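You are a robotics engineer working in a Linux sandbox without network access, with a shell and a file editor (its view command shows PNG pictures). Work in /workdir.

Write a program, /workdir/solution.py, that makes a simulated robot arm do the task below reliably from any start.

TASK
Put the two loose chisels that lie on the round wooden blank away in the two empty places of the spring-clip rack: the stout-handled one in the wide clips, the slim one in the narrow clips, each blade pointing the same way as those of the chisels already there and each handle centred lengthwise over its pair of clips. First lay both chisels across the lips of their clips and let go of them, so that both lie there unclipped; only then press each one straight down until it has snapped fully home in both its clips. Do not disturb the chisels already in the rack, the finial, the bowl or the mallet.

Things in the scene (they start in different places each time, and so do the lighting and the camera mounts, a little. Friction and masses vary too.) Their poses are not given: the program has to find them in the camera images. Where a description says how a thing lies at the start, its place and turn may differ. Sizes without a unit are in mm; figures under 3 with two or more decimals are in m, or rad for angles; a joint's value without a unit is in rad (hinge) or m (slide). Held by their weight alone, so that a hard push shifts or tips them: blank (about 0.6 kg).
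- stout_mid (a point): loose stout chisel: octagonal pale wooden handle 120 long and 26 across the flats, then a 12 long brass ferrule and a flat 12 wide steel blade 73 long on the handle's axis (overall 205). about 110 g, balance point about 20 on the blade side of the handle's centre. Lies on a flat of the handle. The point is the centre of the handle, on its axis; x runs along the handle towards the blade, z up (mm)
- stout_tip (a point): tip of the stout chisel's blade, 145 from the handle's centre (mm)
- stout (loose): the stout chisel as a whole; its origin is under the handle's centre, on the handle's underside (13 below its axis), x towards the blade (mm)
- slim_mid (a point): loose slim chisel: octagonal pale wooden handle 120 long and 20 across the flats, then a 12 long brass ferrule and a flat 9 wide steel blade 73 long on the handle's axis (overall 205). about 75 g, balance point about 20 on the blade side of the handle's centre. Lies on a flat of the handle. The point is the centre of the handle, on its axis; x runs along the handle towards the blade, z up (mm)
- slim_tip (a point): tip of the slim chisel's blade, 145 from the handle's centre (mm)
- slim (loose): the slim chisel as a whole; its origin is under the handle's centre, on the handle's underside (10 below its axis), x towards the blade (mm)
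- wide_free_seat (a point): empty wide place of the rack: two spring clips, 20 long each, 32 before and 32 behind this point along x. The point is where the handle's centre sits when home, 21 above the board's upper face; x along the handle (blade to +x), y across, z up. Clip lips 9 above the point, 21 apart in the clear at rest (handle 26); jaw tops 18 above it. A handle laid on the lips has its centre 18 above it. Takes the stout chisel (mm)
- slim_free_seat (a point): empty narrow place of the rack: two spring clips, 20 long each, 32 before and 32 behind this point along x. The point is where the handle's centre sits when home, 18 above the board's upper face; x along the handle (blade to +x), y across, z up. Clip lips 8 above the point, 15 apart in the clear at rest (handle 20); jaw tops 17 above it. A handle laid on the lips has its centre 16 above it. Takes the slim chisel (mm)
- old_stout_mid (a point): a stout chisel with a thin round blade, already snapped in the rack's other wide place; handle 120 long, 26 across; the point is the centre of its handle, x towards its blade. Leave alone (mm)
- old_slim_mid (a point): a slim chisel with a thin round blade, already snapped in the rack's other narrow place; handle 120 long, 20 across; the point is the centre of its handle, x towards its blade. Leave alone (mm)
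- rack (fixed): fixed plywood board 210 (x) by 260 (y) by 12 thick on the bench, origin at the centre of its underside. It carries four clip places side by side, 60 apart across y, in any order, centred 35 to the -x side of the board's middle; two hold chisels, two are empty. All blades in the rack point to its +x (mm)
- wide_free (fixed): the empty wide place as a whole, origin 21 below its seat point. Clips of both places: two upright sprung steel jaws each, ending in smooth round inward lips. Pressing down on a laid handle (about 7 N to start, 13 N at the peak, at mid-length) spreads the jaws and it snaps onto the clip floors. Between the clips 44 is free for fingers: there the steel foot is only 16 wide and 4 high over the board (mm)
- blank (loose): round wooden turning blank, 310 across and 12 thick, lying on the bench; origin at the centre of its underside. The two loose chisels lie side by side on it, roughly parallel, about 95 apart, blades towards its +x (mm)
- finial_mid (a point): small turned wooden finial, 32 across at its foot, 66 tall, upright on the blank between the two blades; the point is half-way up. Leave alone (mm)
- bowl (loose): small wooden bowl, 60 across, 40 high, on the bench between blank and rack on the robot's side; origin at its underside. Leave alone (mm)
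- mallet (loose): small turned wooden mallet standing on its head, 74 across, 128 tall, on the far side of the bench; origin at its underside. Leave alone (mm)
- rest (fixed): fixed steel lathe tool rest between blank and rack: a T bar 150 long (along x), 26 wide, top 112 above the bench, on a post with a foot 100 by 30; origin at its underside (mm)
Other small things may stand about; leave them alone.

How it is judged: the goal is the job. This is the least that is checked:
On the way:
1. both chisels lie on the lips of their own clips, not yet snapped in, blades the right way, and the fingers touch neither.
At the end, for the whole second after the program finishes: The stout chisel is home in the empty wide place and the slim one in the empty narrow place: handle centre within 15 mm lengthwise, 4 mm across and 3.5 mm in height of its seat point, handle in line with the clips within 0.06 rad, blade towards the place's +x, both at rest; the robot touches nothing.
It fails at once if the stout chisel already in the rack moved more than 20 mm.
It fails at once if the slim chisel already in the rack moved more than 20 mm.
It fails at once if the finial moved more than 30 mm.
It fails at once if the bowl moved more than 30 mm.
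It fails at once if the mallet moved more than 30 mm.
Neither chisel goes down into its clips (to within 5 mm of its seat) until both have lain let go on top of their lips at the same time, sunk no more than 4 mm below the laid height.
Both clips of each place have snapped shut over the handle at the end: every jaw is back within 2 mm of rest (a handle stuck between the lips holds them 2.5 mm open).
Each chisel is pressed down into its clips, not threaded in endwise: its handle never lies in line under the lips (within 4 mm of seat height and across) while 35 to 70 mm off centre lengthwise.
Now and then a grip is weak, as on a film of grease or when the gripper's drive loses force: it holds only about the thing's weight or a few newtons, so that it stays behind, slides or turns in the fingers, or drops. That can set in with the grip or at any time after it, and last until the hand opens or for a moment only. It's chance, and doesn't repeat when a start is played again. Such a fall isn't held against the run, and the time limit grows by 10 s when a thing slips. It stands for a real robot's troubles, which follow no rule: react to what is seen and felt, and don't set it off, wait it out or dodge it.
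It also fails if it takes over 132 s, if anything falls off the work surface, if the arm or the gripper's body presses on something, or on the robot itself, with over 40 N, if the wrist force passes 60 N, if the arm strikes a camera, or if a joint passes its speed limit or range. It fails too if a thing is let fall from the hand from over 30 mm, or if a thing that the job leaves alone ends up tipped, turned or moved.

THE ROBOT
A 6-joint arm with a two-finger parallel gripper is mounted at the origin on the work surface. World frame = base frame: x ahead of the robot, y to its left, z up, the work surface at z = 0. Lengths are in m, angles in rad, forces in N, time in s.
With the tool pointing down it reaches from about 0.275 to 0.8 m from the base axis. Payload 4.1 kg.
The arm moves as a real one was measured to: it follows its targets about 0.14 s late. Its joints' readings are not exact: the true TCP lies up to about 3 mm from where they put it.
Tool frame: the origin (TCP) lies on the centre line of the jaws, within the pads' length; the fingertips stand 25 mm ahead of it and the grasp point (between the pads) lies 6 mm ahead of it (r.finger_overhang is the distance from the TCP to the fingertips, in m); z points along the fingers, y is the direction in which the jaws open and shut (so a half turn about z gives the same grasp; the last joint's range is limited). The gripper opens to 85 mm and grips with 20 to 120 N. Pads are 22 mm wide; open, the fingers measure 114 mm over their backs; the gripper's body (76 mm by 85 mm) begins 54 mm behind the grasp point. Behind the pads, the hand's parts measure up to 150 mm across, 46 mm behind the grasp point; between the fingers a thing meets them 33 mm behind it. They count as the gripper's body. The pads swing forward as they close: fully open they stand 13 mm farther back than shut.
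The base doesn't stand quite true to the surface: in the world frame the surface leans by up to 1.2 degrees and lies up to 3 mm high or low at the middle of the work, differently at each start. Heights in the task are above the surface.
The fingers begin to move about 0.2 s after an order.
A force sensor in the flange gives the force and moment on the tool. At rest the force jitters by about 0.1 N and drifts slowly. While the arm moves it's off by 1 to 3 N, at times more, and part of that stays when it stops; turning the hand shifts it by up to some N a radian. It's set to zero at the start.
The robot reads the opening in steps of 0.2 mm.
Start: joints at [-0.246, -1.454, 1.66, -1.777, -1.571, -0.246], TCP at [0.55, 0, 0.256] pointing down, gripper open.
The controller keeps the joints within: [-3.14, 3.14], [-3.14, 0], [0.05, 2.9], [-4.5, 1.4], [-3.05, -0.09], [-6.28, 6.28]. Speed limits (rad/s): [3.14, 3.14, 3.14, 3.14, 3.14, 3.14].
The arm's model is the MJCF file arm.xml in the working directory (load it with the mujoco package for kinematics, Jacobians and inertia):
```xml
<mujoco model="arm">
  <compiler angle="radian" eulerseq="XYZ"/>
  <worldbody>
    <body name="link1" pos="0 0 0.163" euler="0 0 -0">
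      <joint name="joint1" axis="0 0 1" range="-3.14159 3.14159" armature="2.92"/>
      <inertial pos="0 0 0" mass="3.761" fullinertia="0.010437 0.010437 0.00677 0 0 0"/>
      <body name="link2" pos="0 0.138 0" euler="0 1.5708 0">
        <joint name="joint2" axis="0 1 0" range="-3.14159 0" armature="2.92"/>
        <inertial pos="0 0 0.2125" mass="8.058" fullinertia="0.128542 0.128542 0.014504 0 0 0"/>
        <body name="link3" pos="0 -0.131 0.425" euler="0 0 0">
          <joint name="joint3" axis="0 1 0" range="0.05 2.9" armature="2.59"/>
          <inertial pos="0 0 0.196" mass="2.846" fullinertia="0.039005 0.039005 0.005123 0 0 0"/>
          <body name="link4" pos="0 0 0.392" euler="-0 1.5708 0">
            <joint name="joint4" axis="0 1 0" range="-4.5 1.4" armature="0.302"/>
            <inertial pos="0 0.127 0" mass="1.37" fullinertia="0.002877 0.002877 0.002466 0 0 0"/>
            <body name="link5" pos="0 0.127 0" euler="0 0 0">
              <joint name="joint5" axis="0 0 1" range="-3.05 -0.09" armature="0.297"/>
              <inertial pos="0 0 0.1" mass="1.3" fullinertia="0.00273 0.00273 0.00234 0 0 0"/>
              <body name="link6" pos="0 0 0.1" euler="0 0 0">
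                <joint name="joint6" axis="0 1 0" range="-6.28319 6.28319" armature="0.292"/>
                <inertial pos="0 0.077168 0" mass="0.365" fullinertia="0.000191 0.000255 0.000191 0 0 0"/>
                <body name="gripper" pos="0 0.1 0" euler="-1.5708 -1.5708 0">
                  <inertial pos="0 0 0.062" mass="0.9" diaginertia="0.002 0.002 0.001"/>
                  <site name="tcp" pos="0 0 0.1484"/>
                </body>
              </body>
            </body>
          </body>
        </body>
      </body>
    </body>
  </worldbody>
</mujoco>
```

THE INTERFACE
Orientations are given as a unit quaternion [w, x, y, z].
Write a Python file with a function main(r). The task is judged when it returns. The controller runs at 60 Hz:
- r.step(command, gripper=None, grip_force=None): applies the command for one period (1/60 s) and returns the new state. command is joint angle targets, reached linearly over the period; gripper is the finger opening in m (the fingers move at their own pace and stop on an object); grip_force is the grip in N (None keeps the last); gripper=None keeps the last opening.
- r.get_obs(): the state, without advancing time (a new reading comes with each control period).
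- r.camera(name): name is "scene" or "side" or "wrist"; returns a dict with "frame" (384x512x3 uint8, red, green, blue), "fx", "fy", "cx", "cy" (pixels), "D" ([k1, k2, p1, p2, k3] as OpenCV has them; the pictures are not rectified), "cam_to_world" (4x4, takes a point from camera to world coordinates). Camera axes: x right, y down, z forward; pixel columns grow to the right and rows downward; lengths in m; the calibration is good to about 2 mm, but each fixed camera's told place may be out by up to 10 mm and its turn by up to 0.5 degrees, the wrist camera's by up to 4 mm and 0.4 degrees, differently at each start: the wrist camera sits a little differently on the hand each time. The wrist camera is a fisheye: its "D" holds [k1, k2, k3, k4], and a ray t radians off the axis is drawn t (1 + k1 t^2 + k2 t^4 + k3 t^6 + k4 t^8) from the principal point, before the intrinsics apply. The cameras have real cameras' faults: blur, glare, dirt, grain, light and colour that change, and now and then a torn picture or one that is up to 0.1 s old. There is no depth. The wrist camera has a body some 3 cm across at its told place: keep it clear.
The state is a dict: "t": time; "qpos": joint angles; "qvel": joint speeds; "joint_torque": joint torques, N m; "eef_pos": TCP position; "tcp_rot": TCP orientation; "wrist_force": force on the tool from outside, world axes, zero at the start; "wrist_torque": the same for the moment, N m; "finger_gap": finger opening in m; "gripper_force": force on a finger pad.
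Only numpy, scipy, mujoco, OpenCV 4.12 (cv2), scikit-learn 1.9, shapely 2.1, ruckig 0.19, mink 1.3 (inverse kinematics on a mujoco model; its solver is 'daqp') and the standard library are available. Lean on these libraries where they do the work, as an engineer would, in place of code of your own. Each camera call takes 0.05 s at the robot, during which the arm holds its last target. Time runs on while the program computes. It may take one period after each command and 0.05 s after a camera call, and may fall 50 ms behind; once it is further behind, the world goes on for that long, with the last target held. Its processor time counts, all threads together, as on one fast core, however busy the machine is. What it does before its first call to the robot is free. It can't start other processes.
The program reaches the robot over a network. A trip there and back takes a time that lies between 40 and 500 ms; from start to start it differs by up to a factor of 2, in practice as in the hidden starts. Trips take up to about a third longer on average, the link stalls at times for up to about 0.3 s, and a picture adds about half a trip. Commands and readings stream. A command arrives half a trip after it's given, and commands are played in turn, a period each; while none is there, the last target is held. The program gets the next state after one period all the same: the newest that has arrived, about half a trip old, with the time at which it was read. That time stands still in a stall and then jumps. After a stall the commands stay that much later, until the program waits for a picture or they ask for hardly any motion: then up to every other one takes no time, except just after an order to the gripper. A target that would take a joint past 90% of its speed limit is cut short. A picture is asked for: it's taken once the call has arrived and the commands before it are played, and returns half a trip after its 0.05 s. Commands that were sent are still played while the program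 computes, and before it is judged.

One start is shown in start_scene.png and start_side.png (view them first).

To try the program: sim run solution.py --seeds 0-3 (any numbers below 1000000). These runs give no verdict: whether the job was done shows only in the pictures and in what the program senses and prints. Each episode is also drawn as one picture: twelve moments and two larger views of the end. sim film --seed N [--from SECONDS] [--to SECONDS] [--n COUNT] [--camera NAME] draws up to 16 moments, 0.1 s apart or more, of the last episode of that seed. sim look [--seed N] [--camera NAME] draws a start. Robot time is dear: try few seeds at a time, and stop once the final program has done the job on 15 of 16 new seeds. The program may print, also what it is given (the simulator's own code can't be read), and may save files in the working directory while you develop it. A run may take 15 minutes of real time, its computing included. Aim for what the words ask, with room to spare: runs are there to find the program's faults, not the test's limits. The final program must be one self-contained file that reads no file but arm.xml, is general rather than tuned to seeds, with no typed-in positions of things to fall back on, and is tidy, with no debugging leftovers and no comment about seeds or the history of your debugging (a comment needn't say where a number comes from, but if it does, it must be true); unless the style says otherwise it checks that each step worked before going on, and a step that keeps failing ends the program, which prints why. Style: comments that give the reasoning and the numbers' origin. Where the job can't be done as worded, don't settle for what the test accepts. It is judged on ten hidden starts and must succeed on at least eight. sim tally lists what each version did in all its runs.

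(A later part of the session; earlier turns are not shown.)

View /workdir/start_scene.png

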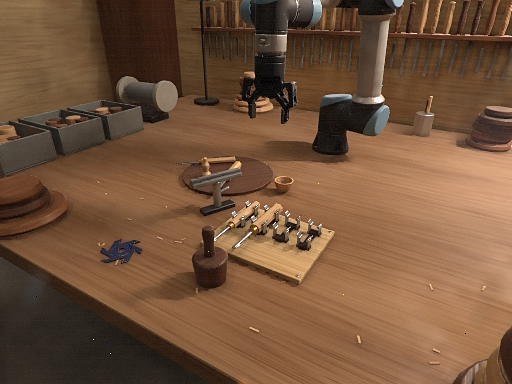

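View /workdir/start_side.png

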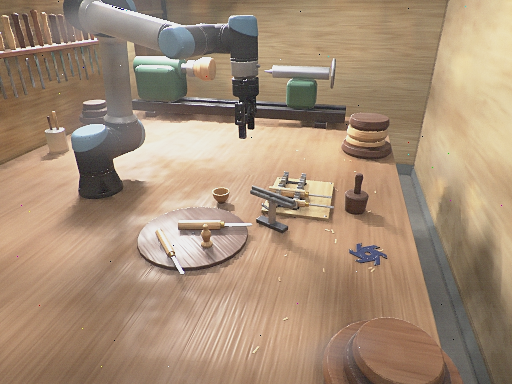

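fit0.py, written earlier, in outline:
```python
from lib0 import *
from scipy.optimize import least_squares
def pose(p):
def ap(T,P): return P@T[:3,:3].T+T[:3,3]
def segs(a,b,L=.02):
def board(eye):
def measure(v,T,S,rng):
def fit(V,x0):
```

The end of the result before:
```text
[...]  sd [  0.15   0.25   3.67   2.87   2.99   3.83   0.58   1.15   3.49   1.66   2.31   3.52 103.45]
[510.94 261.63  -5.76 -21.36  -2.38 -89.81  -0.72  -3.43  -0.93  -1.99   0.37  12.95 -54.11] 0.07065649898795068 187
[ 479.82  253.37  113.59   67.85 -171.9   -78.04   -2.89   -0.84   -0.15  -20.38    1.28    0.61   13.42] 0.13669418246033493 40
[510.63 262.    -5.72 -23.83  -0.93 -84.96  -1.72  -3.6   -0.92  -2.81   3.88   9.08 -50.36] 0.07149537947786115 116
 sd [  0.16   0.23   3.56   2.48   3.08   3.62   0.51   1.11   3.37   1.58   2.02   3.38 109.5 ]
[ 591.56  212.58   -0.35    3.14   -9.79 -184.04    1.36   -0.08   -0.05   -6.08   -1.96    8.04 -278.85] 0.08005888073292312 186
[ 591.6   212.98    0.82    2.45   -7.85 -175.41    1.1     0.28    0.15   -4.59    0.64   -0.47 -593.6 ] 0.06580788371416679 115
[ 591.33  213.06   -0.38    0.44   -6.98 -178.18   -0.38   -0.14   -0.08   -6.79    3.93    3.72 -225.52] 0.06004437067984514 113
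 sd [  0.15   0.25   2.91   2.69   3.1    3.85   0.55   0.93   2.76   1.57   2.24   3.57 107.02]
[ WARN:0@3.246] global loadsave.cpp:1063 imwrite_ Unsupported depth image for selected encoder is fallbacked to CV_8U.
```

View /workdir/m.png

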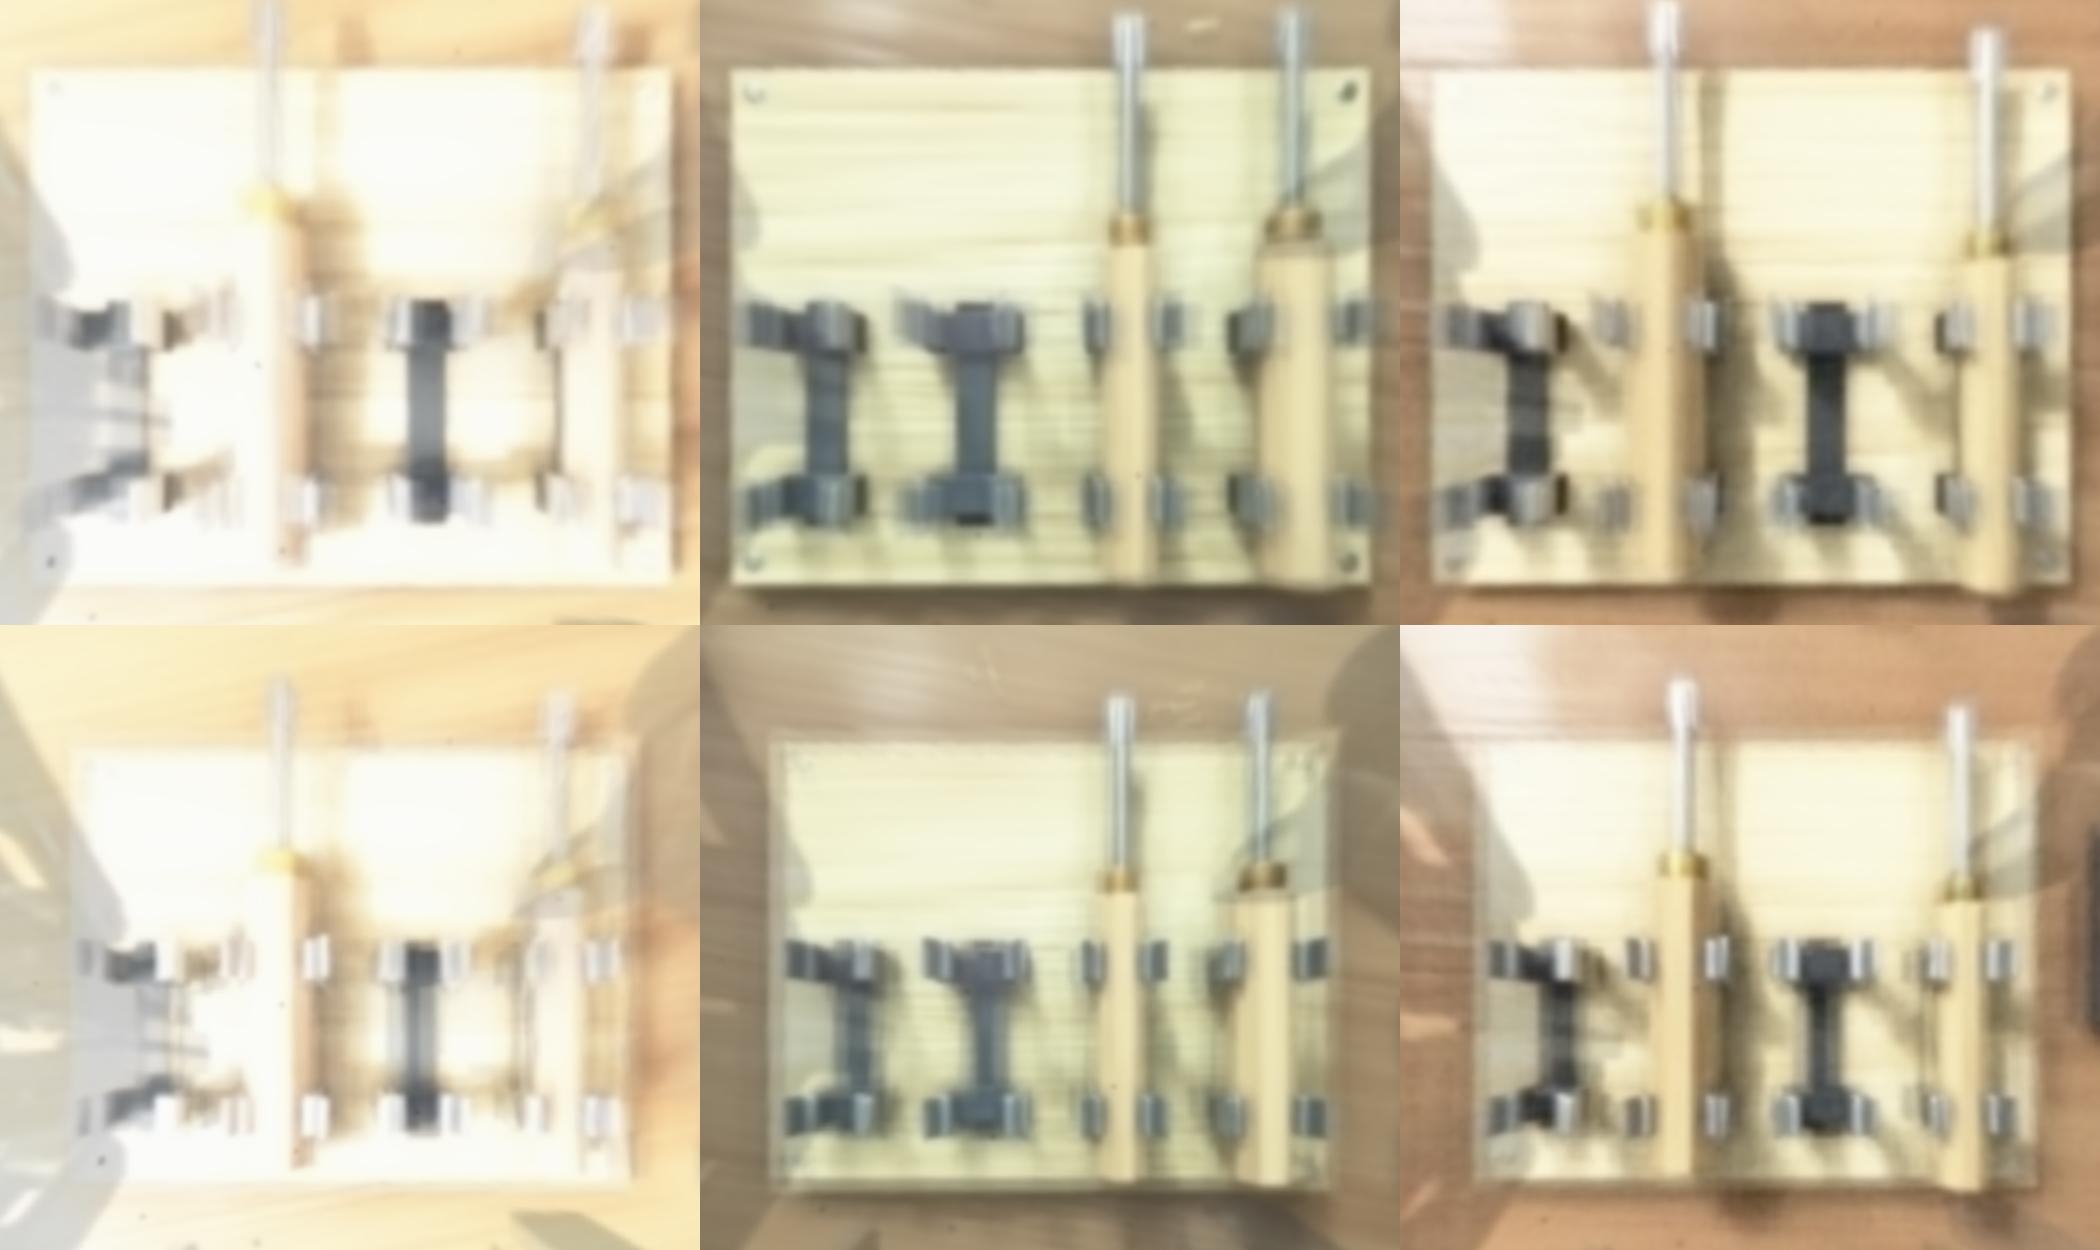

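```bash
cd /workdir; cat > t1.py <<'E'
from fit0 import *
import pickle,glob,coarse,itertools
np.set_printoptions(precision=2,suppress=True,linewidth=150); rows=[]
for f in sorted(glob.glob('data/c1*')):
    D,L=pickle.load(open(f,'rb')); V=[Cam(d[1]) for d in D]
    for v in V: v.f=cv2.GaussianBlur(v.img.astype('f4'),(0,0),.6)
    b,sb,(sr,p,yaw)=coarse.find(V[0])
    x,s=fit(V[4:],np.r_[p,0,0,0,yaw]); x,s=fit(V,x[:6]); print(x*1000,np.median(abs(s.fun))*.3)
    o=D[0][2]; H=np.eye(4); H[:3,:3]=Rot.from_quat(o['tcp_rot'],scalar_first=True).as_matrix(); H[:3,3]=o['eef_pos']
    T=np.linalg.inv(H)@V[0].T@pose(x[6:12]); print('   mount',T[:3,3]*1000)
    im=np.median([v.img for v in V[:7]],0).astype('u1')[200:290,120:370,::-1]; K=6
    im=cv2.resize(im,None,fx=K,fy=K,interpolation=cv2.INTER_CUBIC)
    for sg in (1,-1):
        for y in (.0427,):
            P=np.array([(.011,sg*y,.0118),(-.011,sg*y,.0118),(-.011,sg*y,-.0257),(.011,sg*y,-.0257)])
            uv=(V[0].proj(P,T)-[120,200]+.5)*K
            cv2.polylines(im,[uv.round().astype(int)],True,(0,0,255),1)
    rows.append(im)
cv2.imwrite('m.png',np.vstack(rows[:3]))
E
python t1.py
```

View /workdir/m.png

```text
[ 588.87  331.14    3.55    9.6     1.65 -191.4    -1.91   -3.02   -0.43    1.63    2.62   12.53  106.15] 0.09161201051530571
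   mount [  75.01    9.91 -116.59]
[ 573.4  -290.76   -2.96    4.14   18.63  180.88    3.08   -2.29   -0.51    1.79   -2.91   11.07  -29.02] 0.06760937809541245
   mount [  74.33   14.89 -116.87]
[548.02 257.63  -8.86 -11.29 -12.39  40.43  -1.61  -4.2   -0.55  -5.77   5.38  10.39 -60.84] 0.06664478007495292
   mount [  76.16   10.2  -116.35]
[510.95 261.55  -6.42 -20.87  -3.82 -91.56  -0.84  -3.31  -0.52  -1.24   0.36  15.24   1.05] 0.07397590631640312
   mount [  75.31   10.97 -116.58]
[ 591.61  212.54   -0.53    3.2    -8.31 -185.17    1.35   -0.21   -0.07   -6.62   -2.13    9.18 -223.65] 0.0882835462876636
   mount [  72.21   13.15 -117.05]
```

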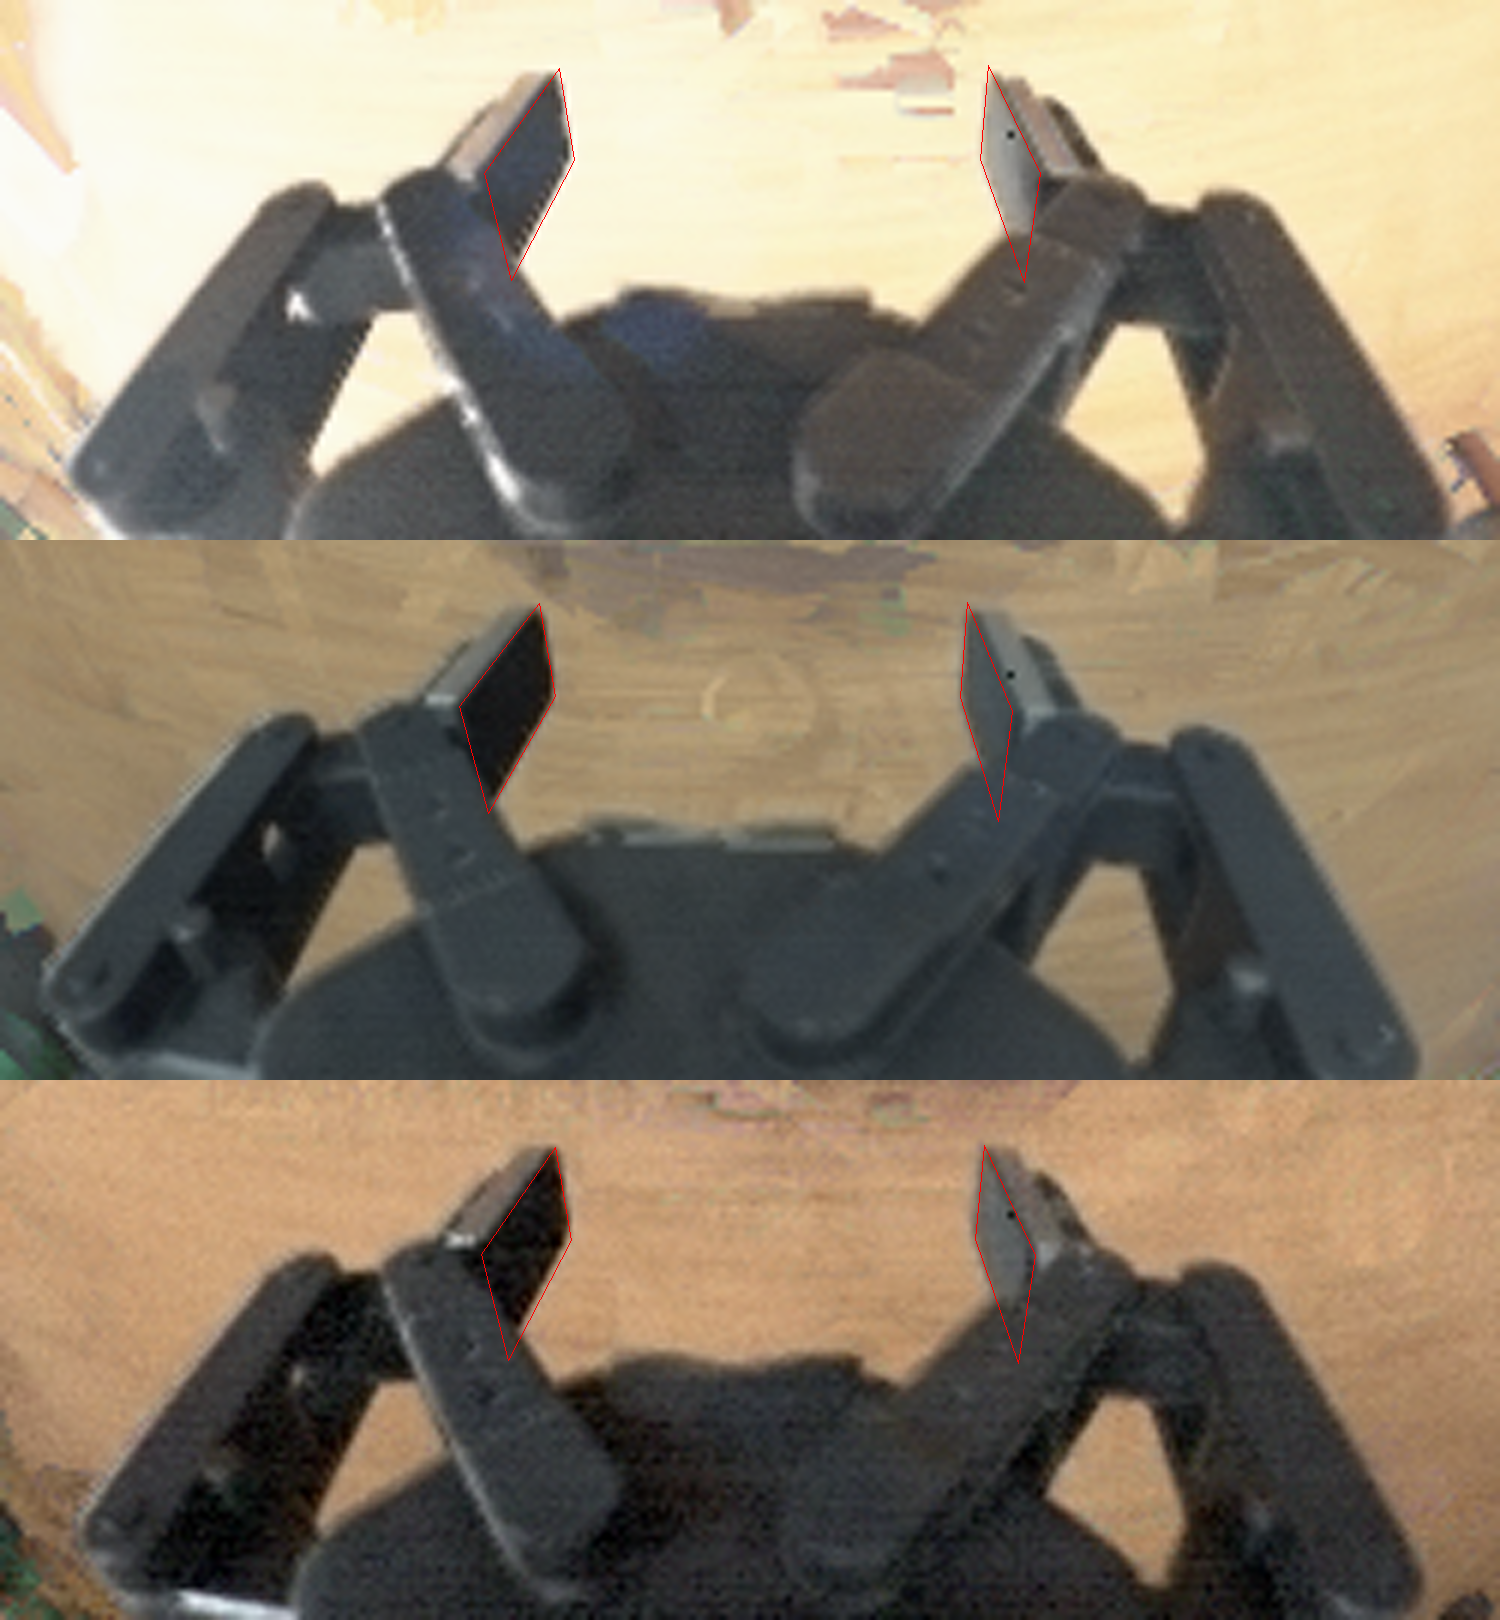

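```bash
cd /workdir; cat > t2.py <<'E'
from fit0 import *
import pickle,glob,coarse,itertools
rows=[]
for f in sorted(glob.glob('data/c1*')):
    D,L=pickle.load(open(f,'rb')); V=[Cam(d[1]) for d in D]
    for v in V: v.f=cv2.GaussianBlur(v.img.astype('f4'),(0,0),.6)
    b,sb,(sr,p,yaw)=coarse.find(V[0])
    x,s=fit(V[4:],np.r_[p,0,0,0,yaw]); x,s=fit(V,x[:6])
    for v in (V[5],V[6],V[7]):
        X,Y=np.meshgrid(np.arange(.02,-.025,-.0004),np.arange(.125,-.125,-.000125),indexing='ij')
        uv=v.proj(np.stack([X,Y,X*0+.049],-1),np.linalg.inv(pose(x[:6]))@v.T@pose(x[6:12])).astype('f4')
        im=cv2.remap(v.img,uv[...,0],uv[...,1],cv2.INTER_CUBIC)[...,::-1].copy()
        for c in (-90,-30,30,90):
            for d in range(-25,26,5): cv2.line(im,((125-c-d)*8,0),((125-c-d)*8,22 if d%10==0 else 10),(0,0,255))
        rows.append(im)
cv2.imwrite('m.png',np.vstack(rows))
E
python t2.py
```

View /workdir/m.png

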